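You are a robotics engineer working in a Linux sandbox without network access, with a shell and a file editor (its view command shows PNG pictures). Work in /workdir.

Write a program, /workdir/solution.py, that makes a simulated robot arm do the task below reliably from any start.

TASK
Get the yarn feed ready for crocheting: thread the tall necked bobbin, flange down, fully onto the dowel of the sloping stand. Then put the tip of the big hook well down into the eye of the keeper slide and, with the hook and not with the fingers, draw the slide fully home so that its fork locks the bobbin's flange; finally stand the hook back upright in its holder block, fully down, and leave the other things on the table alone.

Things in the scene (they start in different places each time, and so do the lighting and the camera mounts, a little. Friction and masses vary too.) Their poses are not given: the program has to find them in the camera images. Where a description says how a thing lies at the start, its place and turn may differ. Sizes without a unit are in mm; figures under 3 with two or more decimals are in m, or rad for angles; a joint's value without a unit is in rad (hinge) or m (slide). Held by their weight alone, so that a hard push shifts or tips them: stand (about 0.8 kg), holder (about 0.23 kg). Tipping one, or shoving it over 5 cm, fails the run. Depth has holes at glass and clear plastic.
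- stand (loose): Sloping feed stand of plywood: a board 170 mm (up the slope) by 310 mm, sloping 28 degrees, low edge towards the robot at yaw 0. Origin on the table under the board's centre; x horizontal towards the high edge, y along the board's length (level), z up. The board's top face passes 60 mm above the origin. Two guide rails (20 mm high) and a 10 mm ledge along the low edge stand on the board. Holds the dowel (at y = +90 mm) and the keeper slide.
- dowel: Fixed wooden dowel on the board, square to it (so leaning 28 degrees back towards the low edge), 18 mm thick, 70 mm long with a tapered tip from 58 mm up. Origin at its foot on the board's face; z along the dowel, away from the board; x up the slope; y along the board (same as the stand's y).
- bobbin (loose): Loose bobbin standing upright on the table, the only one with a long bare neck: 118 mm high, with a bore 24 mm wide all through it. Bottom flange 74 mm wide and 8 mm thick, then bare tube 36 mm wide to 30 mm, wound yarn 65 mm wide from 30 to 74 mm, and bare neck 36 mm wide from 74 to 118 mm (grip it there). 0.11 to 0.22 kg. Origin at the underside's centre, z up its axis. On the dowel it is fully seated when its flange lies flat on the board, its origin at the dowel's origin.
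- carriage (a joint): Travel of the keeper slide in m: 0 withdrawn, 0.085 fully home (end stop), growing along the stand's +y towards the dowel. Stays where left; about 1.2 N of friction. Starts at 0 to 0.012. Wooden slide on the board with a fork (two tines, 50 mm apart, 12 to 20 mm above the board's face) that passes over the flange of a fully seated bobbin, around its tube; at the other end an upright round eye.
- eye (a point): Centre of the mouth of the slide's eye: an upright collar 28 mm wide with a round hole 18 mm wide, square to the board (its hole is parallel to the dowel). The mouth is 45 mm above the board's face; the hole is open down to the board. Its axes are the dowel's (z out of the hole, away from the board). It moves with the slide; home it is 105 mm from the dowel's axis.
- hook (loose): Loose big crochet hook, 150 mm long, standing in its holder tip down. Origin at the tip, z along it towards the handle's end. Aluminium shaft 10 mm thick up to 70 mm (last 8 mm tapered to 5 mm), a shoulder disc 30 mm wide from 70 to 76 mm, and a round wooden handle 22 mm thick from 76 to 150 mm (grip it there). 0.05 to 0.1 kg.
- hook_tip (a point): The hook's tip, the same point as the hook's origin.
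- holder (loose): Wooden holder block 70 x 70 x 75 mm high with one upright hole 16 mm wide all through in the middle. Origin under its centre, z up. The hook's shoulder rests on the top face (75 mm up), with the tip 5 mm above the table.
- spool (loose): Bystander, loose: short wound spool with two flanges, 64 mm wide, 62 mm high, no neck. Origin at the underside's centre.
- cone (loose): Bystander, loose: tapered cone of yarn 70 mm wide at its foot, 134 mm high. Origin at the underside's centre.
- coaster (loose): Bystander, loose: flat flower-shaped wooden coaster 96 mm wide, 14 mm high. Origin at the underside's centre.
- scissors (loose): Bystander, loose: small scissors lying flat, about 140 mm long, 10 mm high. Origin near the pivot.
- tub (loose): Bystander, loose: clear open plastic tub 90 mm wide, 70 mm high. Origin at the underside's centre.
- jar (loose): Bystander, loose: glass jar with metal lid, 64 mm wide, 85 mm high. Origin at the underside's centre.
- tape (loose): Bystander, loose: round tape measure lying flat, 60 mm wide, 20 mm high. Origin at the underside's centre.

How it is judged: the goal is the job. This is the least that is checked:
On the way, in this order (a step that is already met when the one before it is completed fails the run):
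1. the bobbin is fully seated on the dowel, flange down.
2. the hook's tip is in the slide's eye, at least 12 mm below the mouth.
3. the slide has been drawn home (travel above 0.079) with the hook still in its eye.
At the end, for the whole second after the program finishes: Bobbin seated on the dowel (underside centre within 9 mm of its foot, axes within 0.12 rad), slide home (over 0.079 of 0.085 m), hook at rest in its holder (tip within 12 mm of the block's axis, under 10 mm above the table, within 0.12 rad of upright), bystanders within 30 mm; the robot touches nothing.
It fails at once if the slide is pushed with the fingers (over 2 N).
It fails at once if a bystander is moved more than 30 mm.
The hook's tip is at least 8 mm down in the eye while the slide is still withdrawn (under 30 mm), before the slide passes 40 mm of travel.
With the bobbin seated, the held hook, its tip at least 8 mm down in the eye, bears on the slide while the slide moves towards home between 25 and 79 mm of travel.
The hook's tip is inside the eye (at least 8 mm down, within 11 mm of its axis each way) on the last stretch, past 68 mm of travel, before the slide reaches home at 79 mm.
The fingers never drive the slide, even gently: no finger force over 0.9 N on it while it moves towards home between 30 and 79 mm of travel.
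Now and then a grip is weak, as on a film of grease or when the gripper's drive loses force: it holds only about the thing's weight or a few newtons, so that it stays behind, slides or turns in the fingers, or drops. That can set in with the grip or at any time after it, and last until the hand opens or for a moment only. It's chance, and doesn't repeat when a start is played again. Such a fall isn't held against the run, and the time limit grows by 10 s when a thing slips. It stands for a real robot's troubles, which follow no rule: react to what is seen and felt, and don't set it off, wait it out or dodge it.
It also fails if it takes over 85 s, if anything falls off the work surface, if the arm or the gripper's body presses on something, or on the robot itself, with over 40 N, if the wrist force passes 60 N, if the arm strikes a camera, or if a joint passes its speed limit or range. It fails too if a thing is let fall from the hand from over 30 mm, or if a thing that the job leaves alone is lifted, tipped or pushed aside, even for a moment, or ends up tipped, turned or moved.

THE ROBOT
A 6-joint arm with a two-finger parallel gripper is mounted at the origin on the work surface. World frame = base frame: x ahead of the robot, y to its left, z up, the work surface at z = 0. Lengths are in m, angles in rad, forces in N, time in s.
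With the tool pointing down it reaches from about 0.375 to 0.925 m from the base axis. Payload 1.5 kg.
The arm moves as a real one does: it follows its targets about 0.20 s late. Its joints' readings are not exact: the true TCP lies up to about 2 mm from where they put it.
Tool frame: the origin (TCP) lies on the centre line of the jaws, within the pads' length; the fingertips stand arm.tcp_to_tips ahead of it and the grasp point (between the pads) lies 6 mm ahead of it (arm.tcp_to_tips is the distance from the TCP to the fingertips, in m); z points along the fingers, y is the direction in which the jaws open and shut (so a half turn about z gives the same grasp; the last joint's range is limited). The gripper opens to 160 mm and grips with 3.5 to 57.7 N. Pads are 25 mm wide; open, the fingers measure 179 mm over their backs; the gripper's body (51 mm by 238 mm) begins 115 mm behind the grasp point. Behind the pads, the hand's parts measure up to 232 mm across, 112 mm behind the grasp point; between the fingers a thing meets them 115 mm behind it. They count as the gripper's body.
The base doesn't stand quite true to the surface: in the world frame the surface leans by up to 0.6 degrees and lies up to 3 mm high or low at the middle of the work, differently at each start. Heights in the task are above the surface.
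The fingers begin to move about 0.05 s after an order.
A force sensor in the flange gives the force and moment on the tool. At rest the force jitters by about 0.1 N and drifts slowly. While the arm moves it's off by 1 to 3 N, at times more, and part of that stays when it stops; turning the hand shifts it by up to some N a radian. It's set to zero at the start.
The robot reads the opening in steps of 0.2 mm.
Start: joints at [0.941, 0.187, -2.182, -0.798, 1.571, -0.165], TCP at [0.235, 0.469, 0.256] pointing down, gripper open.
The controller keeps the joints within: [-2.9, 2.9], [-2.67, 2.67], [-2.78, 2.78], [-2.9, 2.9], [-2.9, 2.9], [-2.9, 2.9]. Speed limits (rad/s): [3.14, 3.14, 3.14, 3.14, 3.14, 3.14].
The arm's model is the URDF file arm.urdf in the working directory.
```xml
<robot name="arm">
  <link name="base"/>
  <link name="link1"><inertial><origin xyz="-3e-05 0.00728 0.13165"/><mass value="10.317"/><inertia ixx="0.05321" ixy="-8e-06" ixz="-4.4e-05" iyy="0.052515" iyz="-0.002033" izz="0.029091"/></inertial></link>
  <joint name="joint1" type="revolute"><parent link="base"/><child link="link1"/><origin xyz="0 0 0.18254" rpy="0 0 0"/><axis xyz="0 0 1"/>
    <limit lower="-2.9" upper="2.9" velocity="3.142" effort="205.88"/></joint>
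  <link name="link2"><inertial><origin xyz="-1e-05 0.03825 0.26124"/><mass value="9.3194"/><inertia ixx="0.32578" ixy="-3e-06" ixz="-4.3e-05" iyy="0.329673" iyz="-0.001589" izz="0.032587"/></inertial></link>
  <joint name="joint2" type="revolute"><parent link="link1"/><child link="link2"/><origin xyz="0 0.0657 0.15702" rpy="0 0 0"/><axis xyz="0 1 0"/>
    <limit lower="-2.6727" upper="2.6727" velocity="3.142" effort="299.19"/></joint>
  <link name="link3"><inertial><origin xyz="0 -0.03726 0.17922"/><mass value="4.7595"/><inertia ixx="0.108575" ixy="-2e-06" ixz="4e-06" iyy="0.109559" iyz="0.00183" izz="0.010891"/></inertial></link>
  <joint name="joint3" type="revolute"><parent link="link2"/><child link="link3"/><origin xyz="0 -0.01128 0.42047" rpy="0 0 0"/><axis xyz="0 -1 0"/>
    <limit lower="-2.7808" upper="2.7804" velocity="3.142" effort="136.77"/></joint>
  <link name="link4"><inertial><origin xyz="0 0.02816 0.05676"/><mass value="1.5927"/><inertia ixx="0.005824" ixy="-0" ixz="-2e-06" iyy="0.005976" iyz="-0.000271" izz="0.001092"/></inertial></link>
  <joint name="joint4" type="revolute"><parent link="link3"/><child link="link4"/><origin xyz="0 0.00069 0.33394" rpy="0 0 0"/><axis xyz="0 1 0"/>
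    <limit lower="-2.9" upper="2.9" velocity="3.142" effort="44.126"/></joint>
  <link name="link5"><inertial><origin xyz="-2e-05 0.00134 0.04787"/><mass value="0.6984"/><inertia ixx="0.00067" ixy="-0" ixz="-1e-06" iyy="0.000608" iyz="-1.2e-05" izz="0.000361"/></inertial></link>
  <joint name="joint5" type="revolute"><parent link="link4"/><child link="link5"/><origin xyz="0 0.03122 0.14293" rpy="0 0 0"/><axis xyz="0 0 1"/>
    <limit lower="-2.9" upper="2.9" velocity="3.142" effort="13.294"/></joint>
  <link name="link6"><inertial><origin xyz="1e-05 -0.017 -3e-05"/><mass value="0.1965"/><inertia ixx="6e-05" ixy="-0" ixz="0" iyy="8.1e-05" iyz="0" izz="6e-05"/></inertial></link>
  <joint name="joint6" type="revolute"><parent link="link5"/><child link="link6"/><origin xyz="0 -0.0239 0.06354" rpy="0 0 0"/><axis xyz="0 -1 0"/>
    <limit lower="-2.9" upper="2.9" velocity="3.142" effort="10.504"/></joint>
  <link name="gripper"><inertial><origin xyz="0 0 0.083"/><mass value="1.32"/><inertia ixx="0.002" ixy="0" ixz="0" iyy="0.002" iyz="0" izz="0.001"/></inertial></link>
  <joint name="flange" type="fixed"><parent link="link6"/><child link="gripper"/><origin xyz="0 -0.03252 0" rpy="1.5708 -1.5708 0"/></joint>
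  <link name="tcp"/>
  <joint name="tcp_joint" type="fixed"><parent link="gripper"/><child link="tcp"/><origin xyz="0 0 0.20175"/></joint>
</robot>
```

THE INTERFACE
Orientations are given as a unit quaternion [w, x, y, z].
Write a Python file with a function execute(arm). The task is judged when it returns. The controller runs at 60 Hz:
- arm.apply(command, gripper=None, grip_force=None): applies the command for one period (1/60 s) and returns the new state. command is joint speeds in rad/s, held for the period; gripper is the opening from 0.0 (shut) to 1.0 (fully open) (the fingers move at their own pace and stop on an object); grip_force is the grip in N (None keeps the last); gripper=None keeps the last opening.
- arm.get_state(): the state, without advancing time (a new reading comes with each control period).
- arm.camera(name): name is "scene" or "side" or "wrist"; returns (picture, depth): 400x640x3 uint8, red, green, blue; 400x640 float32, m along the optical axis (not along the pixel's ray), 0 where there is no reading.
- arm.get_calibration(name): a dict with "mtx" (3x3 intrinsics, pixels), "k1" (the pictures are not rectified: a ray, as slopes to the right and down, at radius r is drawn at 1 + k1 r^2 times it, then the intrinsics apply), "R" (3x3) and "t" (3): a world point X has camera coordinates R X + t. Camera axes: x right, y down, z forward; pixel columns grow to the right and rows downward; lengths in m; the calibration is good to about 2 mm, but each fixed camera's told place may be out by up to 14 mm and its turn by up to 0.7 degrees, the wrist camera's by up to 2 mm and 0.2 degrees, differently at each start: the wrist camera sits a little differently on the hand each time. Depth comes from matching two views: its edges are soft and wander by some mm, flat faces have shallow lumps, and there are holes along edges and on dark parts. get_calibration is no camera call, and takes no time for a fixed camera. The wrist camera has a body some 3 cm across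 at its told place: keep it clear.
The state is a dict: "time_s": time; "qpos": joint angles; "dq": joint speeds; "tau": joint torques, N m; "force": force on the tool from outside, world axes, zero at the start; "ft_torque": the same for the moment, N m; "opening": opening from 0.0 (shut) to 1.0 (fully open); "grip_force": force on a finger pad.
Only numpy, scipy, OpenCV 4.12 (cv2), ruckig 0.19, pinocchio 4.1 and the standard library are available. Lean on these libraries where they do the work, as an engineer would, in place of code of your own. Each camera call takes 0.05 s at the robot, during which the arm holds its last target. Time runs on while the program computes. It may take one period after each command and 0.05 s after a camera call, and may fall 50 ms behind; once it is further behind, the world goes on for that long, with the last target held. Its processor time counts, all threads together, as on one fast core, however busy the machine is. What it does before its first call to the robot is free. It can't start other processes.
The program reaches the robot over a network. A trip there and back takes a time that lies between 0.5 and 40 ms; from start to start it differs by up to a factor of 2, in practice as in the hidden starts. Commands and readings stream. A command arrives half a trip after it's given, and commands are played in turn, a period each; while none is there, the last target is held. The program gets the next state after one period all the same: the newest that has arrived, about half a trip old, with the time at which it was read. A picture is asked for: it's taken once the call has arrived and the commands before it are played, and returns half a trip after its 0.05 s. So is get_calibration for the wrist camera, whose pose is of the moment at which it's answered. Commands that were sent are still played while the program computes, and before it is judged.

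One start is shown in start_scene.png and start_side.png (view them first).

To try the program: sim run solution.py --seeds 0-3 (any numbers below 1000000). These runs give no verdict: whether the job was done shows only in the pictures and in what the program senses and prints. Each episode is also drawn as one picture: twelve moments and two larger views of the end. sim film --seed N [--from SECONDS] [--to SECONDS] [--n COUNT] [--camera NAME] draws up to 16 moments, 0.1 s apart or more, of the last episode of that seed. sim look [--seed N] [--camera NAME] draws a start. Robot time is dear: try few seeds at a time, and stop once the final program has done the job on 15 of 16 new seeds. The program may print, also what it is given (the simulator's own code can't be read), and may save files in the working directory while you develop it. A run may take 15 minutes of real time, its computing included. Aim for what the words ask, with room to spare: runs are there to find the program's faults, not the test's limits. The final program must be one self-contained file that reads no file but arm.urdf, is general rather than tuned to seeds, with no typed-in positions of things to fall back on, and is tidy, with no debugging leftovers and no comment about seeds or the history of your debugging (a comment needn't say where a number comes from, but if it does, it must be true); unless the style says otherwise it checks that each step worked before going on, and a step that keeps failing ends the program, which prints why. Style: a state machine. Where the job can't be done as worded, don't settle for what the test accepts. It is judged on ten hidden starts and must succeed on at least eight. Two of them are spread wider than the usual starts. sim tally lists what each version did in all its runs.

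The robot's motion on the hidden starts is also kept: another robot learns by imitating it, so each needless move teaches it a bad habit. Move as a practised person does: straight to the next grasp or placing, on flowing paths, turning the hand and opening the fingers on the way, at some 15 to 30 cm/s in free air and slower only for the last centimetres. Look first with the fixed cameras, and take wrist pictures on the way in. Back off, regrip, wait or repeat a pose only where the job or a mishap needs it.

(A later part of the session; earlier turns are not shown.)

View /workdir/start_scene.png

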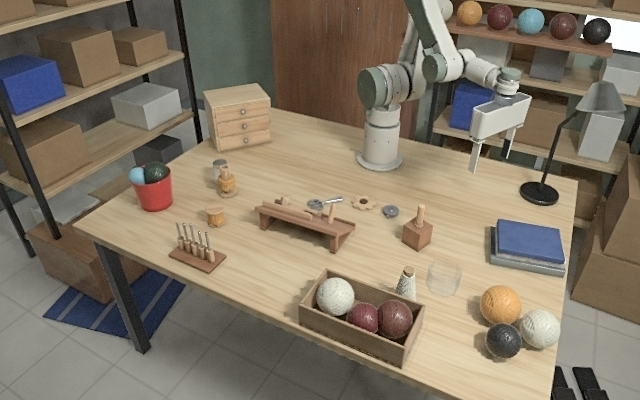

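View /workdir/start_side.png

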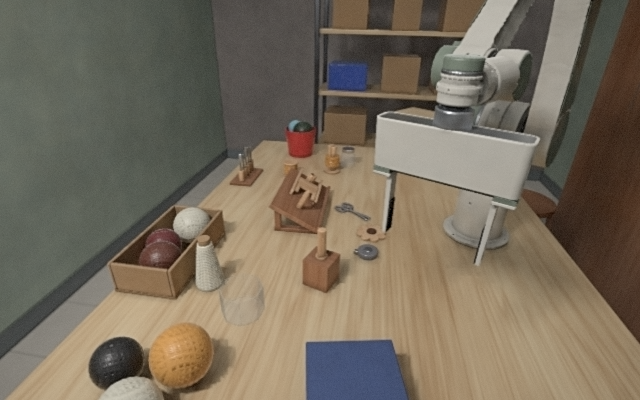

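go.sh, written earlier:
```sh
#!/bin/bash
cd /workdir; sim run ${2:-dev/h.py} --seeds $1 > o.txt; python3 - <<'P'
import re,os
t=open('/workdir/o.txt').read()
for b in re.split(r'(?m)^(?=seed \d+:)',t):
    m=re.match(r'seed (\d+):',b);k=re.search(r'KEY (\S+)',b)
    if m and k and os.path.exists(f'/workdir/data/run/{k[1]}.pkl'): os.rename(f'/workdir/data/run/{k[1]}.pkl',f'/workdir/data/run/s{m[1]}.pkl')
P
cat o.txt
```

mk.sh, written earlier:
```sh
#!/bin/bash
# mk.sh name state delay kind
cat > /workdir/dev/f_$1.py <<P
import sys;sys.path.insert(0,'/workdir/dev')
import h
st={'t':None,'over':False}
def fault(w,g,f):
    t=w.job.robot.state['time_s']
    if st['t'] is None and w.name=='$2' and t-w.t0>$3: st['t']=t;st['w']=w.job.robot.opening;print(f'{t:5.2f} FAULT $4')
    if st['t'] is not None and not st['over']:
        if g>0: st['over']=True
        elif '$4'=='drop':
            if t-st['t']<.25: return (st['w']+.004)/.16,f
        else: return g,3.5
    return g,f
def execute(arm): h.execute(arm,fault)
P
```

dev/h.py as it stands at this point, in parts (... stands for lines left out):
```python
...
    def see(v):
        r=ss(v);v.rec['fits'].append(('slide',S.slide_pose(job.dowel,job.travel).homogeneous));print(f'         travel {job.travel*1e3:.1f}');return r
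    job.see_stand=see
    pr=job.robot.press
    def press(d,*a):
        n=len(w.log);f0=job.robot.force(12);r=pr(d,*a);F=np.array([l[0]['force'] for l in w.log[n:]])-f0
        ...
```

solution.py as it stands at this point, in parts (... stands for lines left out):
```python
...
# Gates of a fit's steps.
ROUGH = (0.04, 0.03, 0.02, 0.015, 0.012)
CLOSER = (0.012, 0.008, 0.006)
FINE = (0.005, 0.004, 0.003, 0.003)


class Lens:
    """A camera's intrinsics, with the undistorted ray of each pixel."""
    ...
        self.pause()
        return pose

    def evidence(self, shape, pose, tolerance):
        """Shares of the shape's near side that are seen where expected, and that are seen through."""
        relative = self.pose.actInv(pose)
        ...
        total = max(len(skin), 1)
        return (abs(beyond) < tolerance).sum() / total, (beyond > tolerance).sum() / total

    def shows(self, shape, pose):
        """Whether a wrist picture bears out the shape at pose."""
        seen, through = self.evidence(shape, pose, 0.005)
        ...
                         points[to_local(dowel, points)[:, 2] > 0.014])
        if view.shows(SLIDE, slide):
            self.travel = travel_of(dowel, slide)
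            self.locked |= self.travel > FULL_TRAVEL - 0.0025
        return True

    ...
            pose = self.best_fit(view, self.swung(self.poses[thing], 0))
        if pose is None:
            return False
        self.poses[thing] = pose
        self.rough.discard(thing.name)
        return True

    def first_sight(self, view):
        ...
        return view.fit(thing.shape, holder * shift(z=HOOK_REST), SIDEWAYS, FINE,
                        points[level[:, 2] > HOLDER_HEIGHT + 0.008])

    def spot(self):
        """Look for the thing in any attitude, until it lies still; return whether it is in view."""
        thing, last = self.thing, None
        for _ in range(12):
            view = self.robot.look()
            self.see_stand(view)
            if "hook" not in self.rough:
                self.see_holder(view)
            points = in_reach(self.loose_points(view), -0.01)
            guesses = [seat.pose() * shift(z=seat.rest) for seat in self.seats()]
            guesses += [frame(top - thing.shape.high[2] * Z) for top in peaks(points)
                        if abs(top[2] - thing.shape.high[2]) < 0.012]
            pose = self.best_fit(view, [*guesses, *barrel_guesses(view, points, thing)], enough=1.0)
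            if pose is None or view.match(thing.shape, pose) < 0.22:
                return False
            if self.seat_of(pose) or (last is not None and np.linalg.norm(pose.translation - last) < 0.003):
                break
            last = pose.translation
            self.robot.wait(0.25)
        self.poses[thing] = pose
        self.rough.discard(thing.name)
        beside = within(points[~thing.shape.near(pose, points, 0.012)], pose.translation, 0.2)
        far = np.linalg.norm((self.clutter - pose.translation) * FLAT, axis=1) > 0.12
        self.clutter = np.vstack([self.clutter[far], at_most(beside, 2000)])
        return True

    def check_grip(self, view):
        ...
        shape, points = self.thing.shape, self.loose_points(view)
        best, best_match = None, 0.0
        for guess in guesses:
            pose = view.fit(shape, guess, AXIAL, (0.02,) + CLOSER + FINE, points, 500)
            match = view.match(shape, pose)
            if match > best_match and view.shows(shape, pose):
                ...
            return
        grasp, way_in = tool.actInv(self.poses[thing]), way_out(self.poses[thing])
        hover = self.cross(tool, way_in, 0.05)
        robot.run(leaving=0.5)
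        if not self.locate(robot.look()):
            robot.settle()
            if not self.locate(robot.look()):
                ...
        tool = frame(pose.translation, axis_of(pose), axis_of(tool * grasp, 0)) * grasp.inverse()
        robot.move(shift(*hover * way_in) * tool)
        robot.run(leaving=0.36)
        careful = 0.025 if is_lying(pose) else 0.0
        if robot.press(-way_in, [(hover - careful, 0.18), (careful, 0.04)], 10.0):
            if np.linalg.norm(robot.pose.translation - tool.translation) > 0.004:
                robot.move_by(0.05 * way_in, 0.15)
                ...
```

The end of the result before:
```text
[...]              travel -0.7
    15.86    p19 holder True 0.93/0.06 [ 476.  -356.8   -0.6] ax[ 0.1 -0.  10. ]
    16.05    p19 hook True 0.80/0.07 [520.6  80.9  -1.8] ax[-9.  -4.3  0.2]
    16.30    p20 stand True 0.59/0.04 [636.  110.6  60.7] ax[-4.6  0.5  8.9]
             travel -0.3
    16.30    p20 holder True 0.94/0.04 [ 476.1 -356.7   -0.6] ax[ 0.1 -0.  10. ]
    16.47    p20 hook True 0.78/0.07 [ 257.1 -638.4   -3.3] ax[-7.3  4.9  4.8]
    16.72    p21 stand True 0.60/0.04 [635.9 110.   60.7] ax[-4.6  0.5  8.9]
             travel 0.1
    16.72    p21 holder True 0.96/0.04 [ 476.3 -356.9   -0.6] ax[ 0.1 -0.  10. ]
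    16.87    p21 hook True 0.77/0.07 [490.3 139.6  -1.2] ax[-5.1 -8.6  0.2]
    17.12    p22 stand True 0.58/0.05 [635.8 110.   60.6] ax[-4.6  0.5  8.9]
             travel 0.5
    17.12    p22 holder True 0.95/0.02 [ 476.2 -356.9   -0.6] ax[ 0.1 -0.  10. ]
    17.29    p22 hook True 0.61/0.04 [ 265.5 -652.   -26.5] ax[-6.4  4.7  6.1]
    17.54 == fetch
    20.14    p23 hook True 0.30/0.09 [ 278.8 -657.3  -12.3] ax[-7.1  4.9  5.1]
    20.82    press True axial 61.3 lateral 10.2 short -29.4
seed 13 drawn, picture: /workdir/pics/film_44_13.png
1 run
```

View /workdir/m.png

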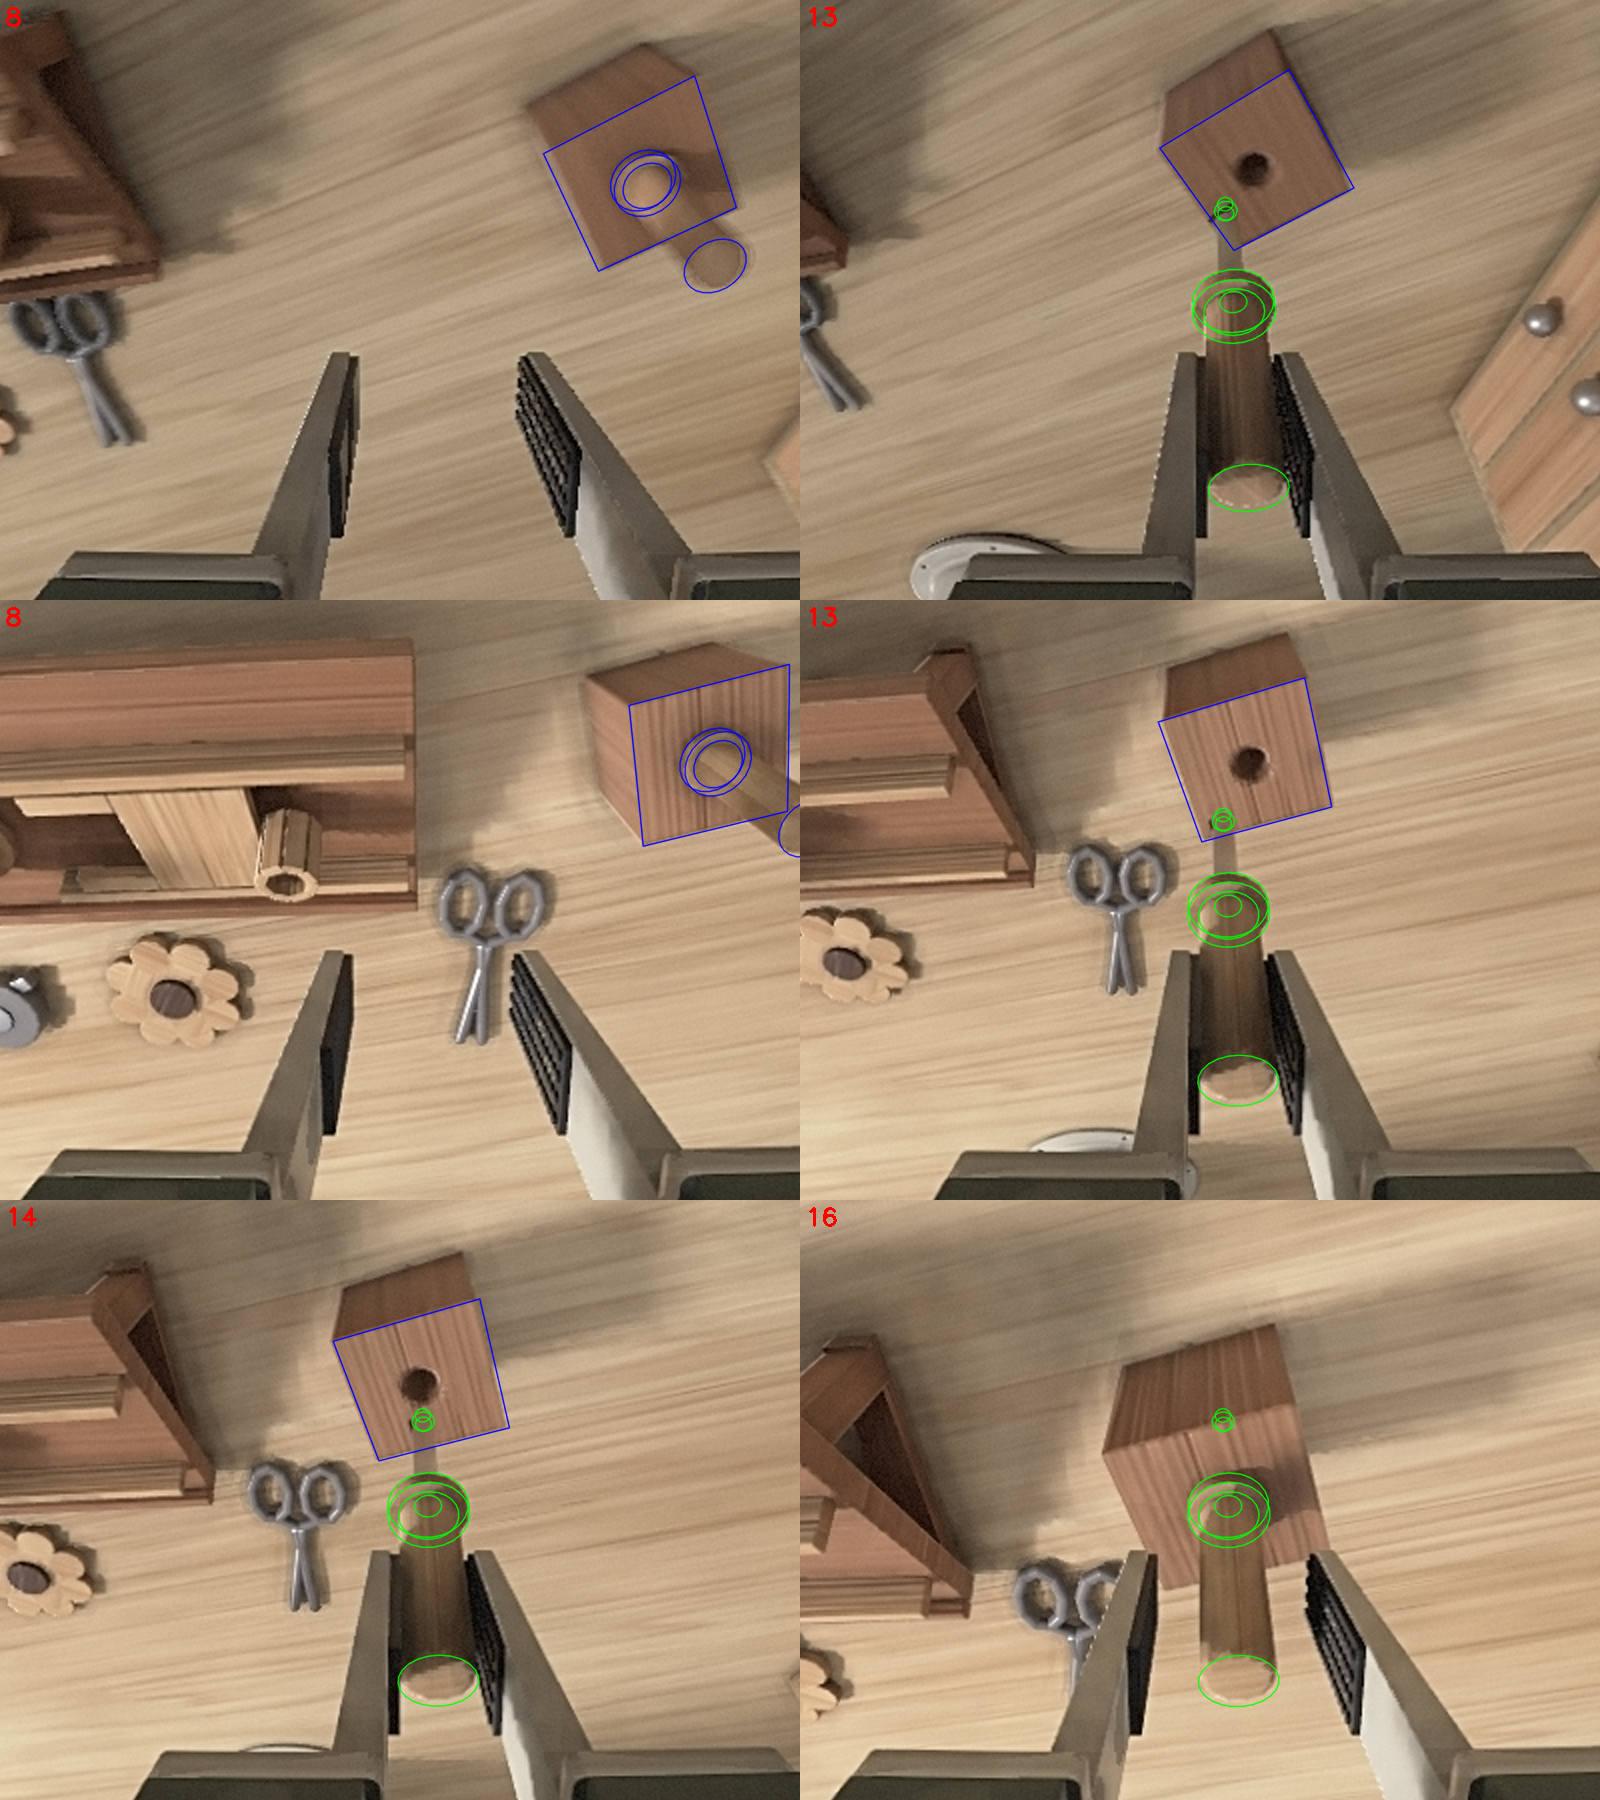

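```bash
cd /workdir; cat > dev/ed.py <<'E'
s=open('/workdir/solution.py').read()
def rep(a,b):
    global s
    assert s.count(a)==1,(a,s.count(a))
    s=s.replace(a,b)
def between(a,b,new):
    global s
    i=s.index(a);j=s.index(b,i);s=s[:i]+new+s[j:]
def save(): open('/workdir/solution.py','w').write(s)
E
python3 - <<'E'
import sys;sys.path.insert(0,'dev')
from ed import *
between('    def evidence(','    def shows(','''    def beyond(self, points):
        """How far behind each point the picture has its surface; NaN where it has none."""
        local = to_local(self.pose, points)
        column, row = np.rint(self.lens.project(local)).astype(int).T
        measured = self.depth[row.clip(0, 399), column.clip(0, 639)]
        known = (column >= 0) & (column < 640) & (row >= 0) & (row < 400) & (measured > 0)
        return np.where(known, measured - local[:, 2], np.nan)

    def facing(self, shape, pose):
        """For each point of the shape's skin, the cosine between its normal and the way to the camera."""
        rays = pose.actInv(self.pose).translation - shape.skin
        return (shape.normals * rays).sum(1) / np.linalg.norm(rays, axis=1)

    def evidence(self, shape, pose, tolerance):
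        """Shares of the shape's near side that are seen where expected, and that are seen through."""
        beyond = self.beyond(to_world(pose, shape.skin[self.facing(shape, pose) > 0.3]))
        return np.mean(abs(beyond) < tolerance), np.mean(beyond > tolerance)

    def stands_out(self, shape, pose):
        """The share of the shape's outline past which the camera sees free space."""
        probes = (shape.skin + 0.008 * shape.normals)[abs(self.facing(shape, pose)) < 0.3]
        return np.mean(self.beyond(to_world(pose, probes[shape.distance(probes) > 0.006])) > 0.002)

''')
between('    def spot(self)','        self.poses[thing] = pose\n        self.rough.discard(thing.name)\n        beside','''    def spot(self):
        """Look for the thing in any attitude, until it lies still; return whether it was found from here."""
        thing, last = self.thing, None
        for _ in range(8):
            view = self.robot.look()
            self.see_stand(view)
            if "hook" not in self.rough:
                self.see_holder(view)
            points = in_reach(self.loose_points(view), -0.01)
            guesses = [seat.pose() * shift(z=seat.rest) for seat in self.seats()]
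            guesses += [frame(top - thing.shape.high[2] * Z) for top in peaks(points)
                        if abs(top[2] - thing.shape.high[2]) < 0.012]
            fits = [view.fit(thing.shape, guess, AXIAL, SETTLING, points, 400)
                    for guess in (*guesses, *barrel_guesses(view, points, thing))]
            scores = [view.match(thing.shape, pose) * view.stands_out(thing.shape, pose) for pose in fits]
            pose = fits[np.argmax(scores)]
            if max(scores) < 0.15 or not view.shows(thing.shape, pose):
                return False
            if self.seat_of(pose) or (last is not None and np.linalg.norm(pose.translation - last) < 0.003):
                break
            last = pose.translation
            self.robot.wait(0.25)
        else:
            return False
''')
rep("AXIAL, (0.02,) + CLOSER + FINE, points, 500)","AXIAL, SETTLING, points, 500)")
rep("FINE = (0.005, 0.004, 0.003, 0.003)\n","FINE = (0.005, 0.004, 0.003, 0.003)\nSETTLING = (0.02,) + CLOSER + FINE\n")
rep("self.locked |= self.travel > FULL_TRAVEL - 0.0025","self.locked = self.travel > FULL_TRAVEL - (0.007 if self.locked else 0.0025)")
rep('''        robot.run(leaving=0.5)
        if not self.locate''','''        robot.run(leaving=0.4)
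        if not self.locate''')
rep('''        careful = 0.025 if is_lying(pose) else 0.0
        if robot.press(-way_in, [(hover - careful, 0.18), (careful, 0.04)], 10.0):''','''        careful = 0.0 if self.seat_of(pose) else 0.035
        if robot.press(-way_in, [(hover - careful, 0.18), (careful, 0.05)], 10.0):''')
save()
h=open('dev/h.py').read()
h=h.replace("    pr=job.robot.press",'''    so=S.View.stands_out;acc=[]
    def sout(v,sh_,p):
        r=so(v,sh_,p);acc.append((r*v.match(sh_,p),r,p));v.rec['acc']=1;return r
    S.View.stands_out=sout
    rw=job.robot.wait
    def flush():
        acc.sort(key=lambda a:-a[0]);seen=[]
        for s_,r,p in acc:
            c=(p*S.shift(z=.09)).translation
            if all(np.linalg.norm(c-q)>.03 or S.axis_of(p)@a<0 for q,a in seen) and len(seen)<3:
                seen.append((c,S.axis_of(p)));print(f'{T():5.2f}      cand p{len(w.pics)-1} {s_:.2f} out {r:.2f}',p.translation*1e3,S.axis_of(p)*10)
        if acc: w.pics[-1]['fits'].append((job.thing.name,acc[0][2].homogeneous))
        acc.clear()
    lk0=job.robot.look
    job.robot.look=lambda:(flush(),lk0())[1]
    pr=job.robot.press''')
open('dev/h.py','w').write(h)
E
dev/mk.sh b thread 1.7 drop; dev/mk.sh d engage 1.9 drop;  dev/mk.sh e stow 1.0 drop; F='travel|stand True|holder True'; dev/go.sh 13 dev/f_c.py | grep -Ev "$F";  dev/go.sh 14 dev/f_b.py | grep -Ev "$F"; dev/go.sh 15 dev/f_e.py | grep -Ev "$F"
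```

```text
seed 13: ran (22.63 s, 0.14 s of it while the program computed)
  peaks (forces smoothed over 0.04 s; joint_speed as a share of its limit): {'wrist_N': 4.64, 'joint_speed': 0.57}
  printed:
     0.00 == survey
     0.00 == fetch
     2.42    press False axial 4.1 lateral 4.3 short -1.8
     3.17    p3 bobbin True 0.60/0.01 [497.7 358.6  19.8] inhand [0.4 1.8 6.9] lean 24.3 roll -0.2
     3.17 == thread
     3.98    p4 bobbin True 0.60/0.03 [533.4 277.9 122.5] inhand [0.5 1.9 6.9] lean 24.2 roll -0.0
     4.56    p5 bobbin True 0.60/0.01 [583.6 134.9 151.7] inhand [0.4 1.9 6.8] lean 24.2 roll 0.0
     6.56    press False axial 3.4 lateral 1.9 short -0.8
     6.56    p6 bobbin True 0.60/0.03 [634.5 109.2  58.8] inhand [0.3 1.9 6.8] lean 23.8 roll 0.3
     6.87    p7 bobbin True 0.61/0.03 [631.4 109.   57.1] inseat [-3.2 -0.2 -0.8] 0.3deg
     6.87 == fetch
     8.92    p8 hwh True 0.75/0.08 [ 477.5 -356.1   -0.3] ax[ 0.1 -0.  10. ]
    10.02    press False axial 2.4 lateral 3.3 short -1.8
    10.77    p9 hook True 0.73/0.07 [ 475.1 -356.    23. ] inhand [0.1 1.6 6.9] lean 25.1 roll 0.3
    10.77 == engage
    11.57 FAULT drop
    In state 'engage': the grip on the hook lost its force; going on with 'regrip'.
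    11.69 == regrip
    11.69    p10 hook True 0.77/0.07 [ 518.3 -247.1  100.1] inhand [ 3.9  1.5 22.9] lean 25.0 roll 0.3
    In state 'regrip': the hook slipped out of the fingers; going on with 'search'.
    11.97 == search
    12.78      cand p11 0.40 out 0.96 [ 457.8 -278.4    9. ] [-4.1  9.1  0.8]
    12.78      cand p11 0.12 out 0.27 [515.  107.6   0.7] [-7.9 -6.1  0. ]
    12.78      cand p11 0.10 out 0.19 [ 110.3 -535.    14.7] [ 7.9 -6.2  0.4]
    13.24      cand p12 0.31 out 0.96 [ 451.  -280.     8.9] [-3.9  9.2  0.8]
    13.24      cand p12 0.16 out 0.52 [317.7  -0.1  -1.7] [8.7 4.8 0.7]
    13.24      cand p12 0.14 out 0.27 [ 107.9 -520.8   20.9] [ 7.4 -6.8 -0.1]
    13.40 == fetch
    14.50      cand p13 0.33 out 0.95 [ 450.1 -279.8    9.4] [-3.8  9.2  0.8]
    14.50      cand p13 0.14 out 0.44 [374.8 -46.    0.1] [3.9 9.2 0.4]
    14.50      cand p13 0.11 out 0.27 [514.4 108.3   0.6] [-7.8 -6.2  0. ]
    14.57    p14 hook True 0.80/0.20 [ 451.6 -279.4    9.1] ax[-3.9  9.2  0.8]
    16.18    press False axial 2.0 lateral 2.5 short -0.5
    16.87    p15 hook True 0.80/0.15 [ 449.4 -277.4   24.4] inhand [-3.9  1.7 15.2] lean 77.9 roll 0.6
    16.87 == engage
    18.65    p16 hook True 0.77/0.09 [572.8 -83.4 124.1] inhand [-4.6  1.8 15.1] lean 77.9 roll 0.7
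    18.65    p16 stand False 0.14/0.03 [638.7 110.4  62.6] ax[-4.6  0.5  8.9]
    In state 'engage': the eye is not to be seen; going on with 'engage'.
    18.65 == engage
    19.34    p17 hook True 0.73/0.12 [580.5 -75.6 142.8] inhand [-3.8  1.7 15.2] lean 78.0 roll 0.5
    19.34    p17 stand False 0.10/0.01 [637.4 107.   62.6] ax[-4.6  0.5  8.9]
    In state 'engage': the eye is not to be seen; going on with 'engage'.
    19.34 == engage
    20.09    p18 hook True 0.76/0.08 [579.3 -74.7 145.2] inhand [-3.9  1.8 15.3] lean 77.9 roll 0.5
    20.09    p18 stand False 0.10/0.01 [638.3 112.3  61.8] ax[-4.5  0.5  8.9]
    In state 'engage': the eye is not to be seen; going on with 'engage'.
    20.09 == engage
    20.86    p19 hook True 0.75/0.10 [578.3 -74.3 143.3] inhand [-3.9  1.8 15.3] lean 78.0 roll 0.7
    20.86    p19 stand False 0.09/0.01 [638.  110.5  62.1] ax[-4.5  0.5  8.9]
    Giving up in state 'engage': the eye is not to be seen.
    KEY 0.206963 21.3
seed 13 drawn, picture: /workdir/pics/film_45_13.png
1 run
seed 14: ran (32.81 s, 0.2 s of it while the program computed)
  peaks (forces smoothed over 0.04 s; joint_speed as a share of its limit): {'wrist_N': 8.26, 'joint_speed': 0.44}
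  printed:
     0.00 == survey
     0.00 == fetch
     4.75    press False axial 3.1 lateral 3.1 short -1.3
     5.50    p3 bobbin True 0.60/0.02 [ 345.2 -369.3   17.6] inhand [-0.4  1.1  6. ] lean 24.4 roll -0.2
     5.50 == thread
     7.20 FAULT drop
    In state 'thread': the grip on the bobbin lost its force; going on with 'regrip'.
     7.32 == regrip
     7.32    p4 bobbin True 0.51/0.03 [491.7 -26.5 119.3] inhand [ 1.2  1.1 22.8] lean 24.0 roll 0.2
    In state 'regrip': the bobbin slipped out of the fingers; going on with 'search'.
     7.60 == search
     8.43      cand p5 0.26 out 0.72 [496.6  36.2  30.6] [8.  4.1 4.5]
     8.43      cand p5 0.01 out 0.60 [579.6  78.3  76.1] [-8.1 -4.  -4.3]
     8.43      cand p5 0.01 out 0.06 [382.9 105.1 -11.8] [ 8.8 -4.4 -1.7]
     8.61 == fetch
    10.82      cand p6 0.29 out 0.73 [495.2  38.2  31.2] [7.9 4.5 4.3]
    10.82      cand p6 0.01 out 0.04 [477.6  86.8 -31.6] [-9.8 -0.1  2.2]
    10.82      cand p6 0.01 out 0.07 [ 665.8 -329.8   67.3] [ -0.2   0.  -10. ]
    10.82    p7 bobbin True 0.69/0.05 [497.9  40.1  31.4] ax[7.8 4.6 4.2]
    12.30    press False axial 2.0 lateral 2.1 short -0.7
    12.98    p8 bobbin True 0.67/0.03 [495.7  40.4  46.8] inhand [-5.7  1.1 13.2] lean 49.2 roll 0.6
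    12.98 == thread
    15.72    p9 bobbin True 0.65/0.03 [566.5 181.6 153.8] inhand [-5.6  1.  13.2] lean 49.7 roll 0.7
    17.59    press True axial 5.7 lateral 2.4 short -1.4
    17.59    p10 bobbin True 0.67/0.02 [609.7 194.4  59. ] inhand [-5.7  1.1 13.2] lean 49.4 roll 0.7
    17.89    p11 bobbin True 0.67/0.03 [606.6 193.9  57.2] inseat [-3.3 -0.1 -0.2] 0.3deg
    17.89 == fetch
    19.04    p12 hwh True 0.83/0.08 [524.2 404.5  -1.5] ax[-0.  0. 10.]
    20.15    press False axial 2.9 lateral 2.5 short -2.0
    20.90    p13 hook True 0.73/0.04 [521.5 402.1  19.9] inhand [0.2 1.2 6.8] lean 24.9 roll 0.3
    20.90 == engage
    22.97    p14 hook True 0.80/0.04 [606.4  23.5 143.2] inhand [0.3 1.2 6.7] lean 25.0 roll 0.4
    24.39    press False axial 1.8 lateral 1.9 short -0.6
    24.39    p15 hook True 0.77/0.06 [637.4  12.3  70.2] inhand [0.3 1.3 6.7] lean 24.9 roll 0.4
    24.39 == draw
    25.98    press False axial 3.9 lateral 2.5 short -1.7
    25.98    p16 hook True 0.72/0.11 [622.5  98.1  70.2] inhand [0.4 0.8 6.7] lean 25.2 roll 1.7
    25.98 == stow
    28.12    p17 hook True 0.80/0.08 [525.9 387.5 116.8] inhand [0.3 1.  6.7] lean 25.0 roll -0.1
    30.10    press False axial 8.0 lateral 2.5 short -1.3
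    30.10    p18 hook True 0.74/0.00 [524.  403.5   3.3] inhand [0.3 1.1 6.8] lean 24.8 roll 0.0
    30.40    p19 hook True 0.73/0.03 [524.2 402.9   3.3] inseat [ 0.8 -0.2  4.7] 0.3deg
    30.40 == finish
    Done: the bobbin is seated and locked, and the hook is back in its holder.
    KEY 0.236063 31.5
seed 14 drawn, picture: /workdir/pics/film_46_14.png
1 run
seed 15: ran (24.92 s, 0.28 s of it while the program computed)
  peaks (forces smoothed over 0.04 s; joint_speed as a share of its limit): {'wrist_N': 5.77, 'joint_speed': 0.36}
  printed:
     0.00 == survey
     0.00 == fetch
     2.40    press False axial 2.3 lateral 5.3 short -1.4
     3.15    p3 bobbin True 0.59/0.03 [432.1 294.9  18.8] inhand [ 0.5 -1.4  6.2] lean 24.4 roll -0.2
     3.15 == thread
     3.70    p4 bobbin True 0.59/0.03 [451.3 291.1 107.3] inhand [ 0.4 -1.2  6.3] lean 24.4 roll -0.1
     4.29    p5 bobbin True 0.59/0.03 [539.9 228.9 146.1] inhand [ 0.3 -1.2  6.4] lean 24.4 roll 0.0
     6.26    press True axial 6.4 lateral 2.1 short -1.0
     6.26    p6 bobbin True 0.61/0.02 [598.7 209.8  58.4] inhand [ 0.4 -1.   6.4] lean 23.7 roll 0.0
     6.58    p7 bobbin True 0.61/0.03 [595.2 210.8  56.6] inseat [-3.8  0.3 -0.4] 0.5deg
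     6.58 == fetch
     8.62    p8 hwh True 0.84/0.08 [ 461.  -245.1   -4.4] ax[ 0.  -0.1 10. ]
     9.74    press False axial 1.5 lateral 2.8 short -2.2
    10.49    p9 hook True 0.75/0.05 [ 458.9 -242.7   19.4] inhand [ 0.6 -1.4  6.1] lean 24.9 roll -0.1
    10.49 == engage
    12.06    p10 hook True 0.83/0.06 [518.7  20.5 127.7] inhand [ 0.5 -1.1  6.2] lean 25.1 roll -0.0
    13.47    press False axial 1.1 lateral 1.5 short -0.5
    13.47    p11 hook True 0.79/0.05 [550.5  32.8  69.2] inhand [ 0.5 -1.2  6.2] lean 24.8 roll -0.1
    13.47 == draw
    15.05    press False axial 3.6 lateral 1.7 short -1.4
    15.05    p12 hook True 0.71/0.11 [572.2 116.7  70.5] inhand [ 0.6 -1.7  6.1] lean 25.8 roll 1.2
    15.12 == stow
    16.14 FAULT drop
    In state 'stow': the hook slipped out of the fingers; going on with 'search'.
    16.56 == search
    17.96      cand p13 0.12 out 0.25 [ 192.1 -584.1   22.7] [-7.4  4.8  4.8]
    17.96      cand p13 0.10 out 0.20 [ 230.1 -620.9   -2.4] [-7.9  5.8  1.9]
    17.96      cand p13 0.09 out 0.37 [  68.1 -484.8   37.7] [ 7.3 -6.7 -1.6]
    18.87      cand p14 0.12 out 0.63 [432.8  15.2  17.5] [-9.6 -2.6 -0.6]
    18.87      cand p14 0.10 out 0.21 [ 406.9 -140.9   -7.4] [-9.2  3.9  0.3]
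    18.87      cand p14 0.09 out 0.23 [332.1 -25.2  20.3] [ 2.2  9.6 -1.8]
    20.35      cand p15 0.15 out 0.27 [  47.3 -472.3   38.7] [ 7.3 -6.5 -2. ]
    20.35      cand p15 0.13 out 0.23 [ 206.7 -598.    -7.2] [-7.9  5.5  2.6]
    20.35      cand p15 0.09 out 0.19 [426.6 143.6  -1.1] [-3.9 -9.2 -0. ]
    20.76      cand p16 0.35 out 0.44 [444.1 568.6  19. ] [-9.9 -1.5  0.3]
    20.76      cand p16 0.08 out 0.17 [499.7 586.2 -13. ] [-9.3 -1.8  3.1]
    20.76      cand p16 0.07 out 0.14 [247.8  90.5  -1. ] [ 9.9 -1.4 -0.1]
    21.16      cand p17 0.34 out 0.45 [443.5 567.5  22.5] [-9.9 -1.4  0. ]
    21.16      cand p17 0.15 out 0.43 [265.2 530.8  30.6] [ 9.6  2.5 -0.7]
    21.16      cand p17 0.14 out 0.38 [229.1 531.7  27.2] [ 9.8  2.  -0.4]
    21.55      cand p18 0.35 out 0.53 [429.  564.8  28.6] [-9.9 -1.5 -0.5]
    21.55      cand p18 0.19 out 0.36 [462.4 571.3  23.3] [-9.9 -1.4 -0. ]
    21.55      cand p18 0.18 out 0.38 [268.4 532.4  29.9] [ 9.7  2.5 -0.6]
    21.95      cand p19 0.31 out 0.50 [442.  566.9  26.3] [-9.9 -1.4 -0.3]
    21.95      cand p19 0.24 out 0.43 [280.3 534.1  30. ] [ 9.7  2.5 -0.7]
    21.95      cand p19 0.11 out 0.49 [227.1 526.1  29.7] [ 9.7  2.4 -0.5]
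    22.34      cand p20 0.32 out 0.50 [428.8 565.5  27.6] [-9.9 -1.6 -0.4]
    22.34      cand p20 0.24 out 0.43 [270.4 533.   30.1] [ 9.7  2.5 -0.7]
    22.34      cand p20 0.19 out 0.45 [466.5 570.9  19.7] [-9.9 -1.4  0.3]
    22.73      cand p21 0.32 out 0.51 [432.2 565.1  27.4] [-9.9 -1.5 -0.3]
    22.73      cand p21 0.27 out 0.38 [279.  534.1  30.6] [ 9.6  2.6 -0.7]
    22.73      cand p21 0.22 out 0.43 [467.2 572.   20.7] [-9.9 -1.4  0.2]
    23.15      cand p22 0.39 out 0.54 [427.5 566.   27.8] [-9.9 -1.6 -0.4]
    23.15      cand p22 0.21 out 0.44 [465.1 572.4  22.3] [-9.9 -1.5  0. ]
    23.15      cand p22 0.13 out 0.36 [227.  530.4  23.4] [ 9.8  2.1 -0. ]
    23.28 == fetch
    Giving up in state 'fetch': the hook cannot be gripped where it is.
    KEY 0.210719 23.5
seed 15 drawn, picture: /workdir/pics/film_47_15.png
1 run
```

View /workdir/pics/film_47_15.png

```bash
cd /workdir; python3 -c "
import pickle,cv2,numpy as np
a=pickle.load(open('data/run/s15.pkl','rb'))['pics'];b=pickle.load(open('data/run/s13.pkl','rb'))['pics']
im=[p['im'][0][...,::-1] for p in (a[13],a[14],a[15],a[16],b[14],b[16])]
cv2.imwrite('m.png',np.vstack([np.hstack(im[i:i+2]) for i in (0,2,4)]))"
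```

View /workdir/m.png

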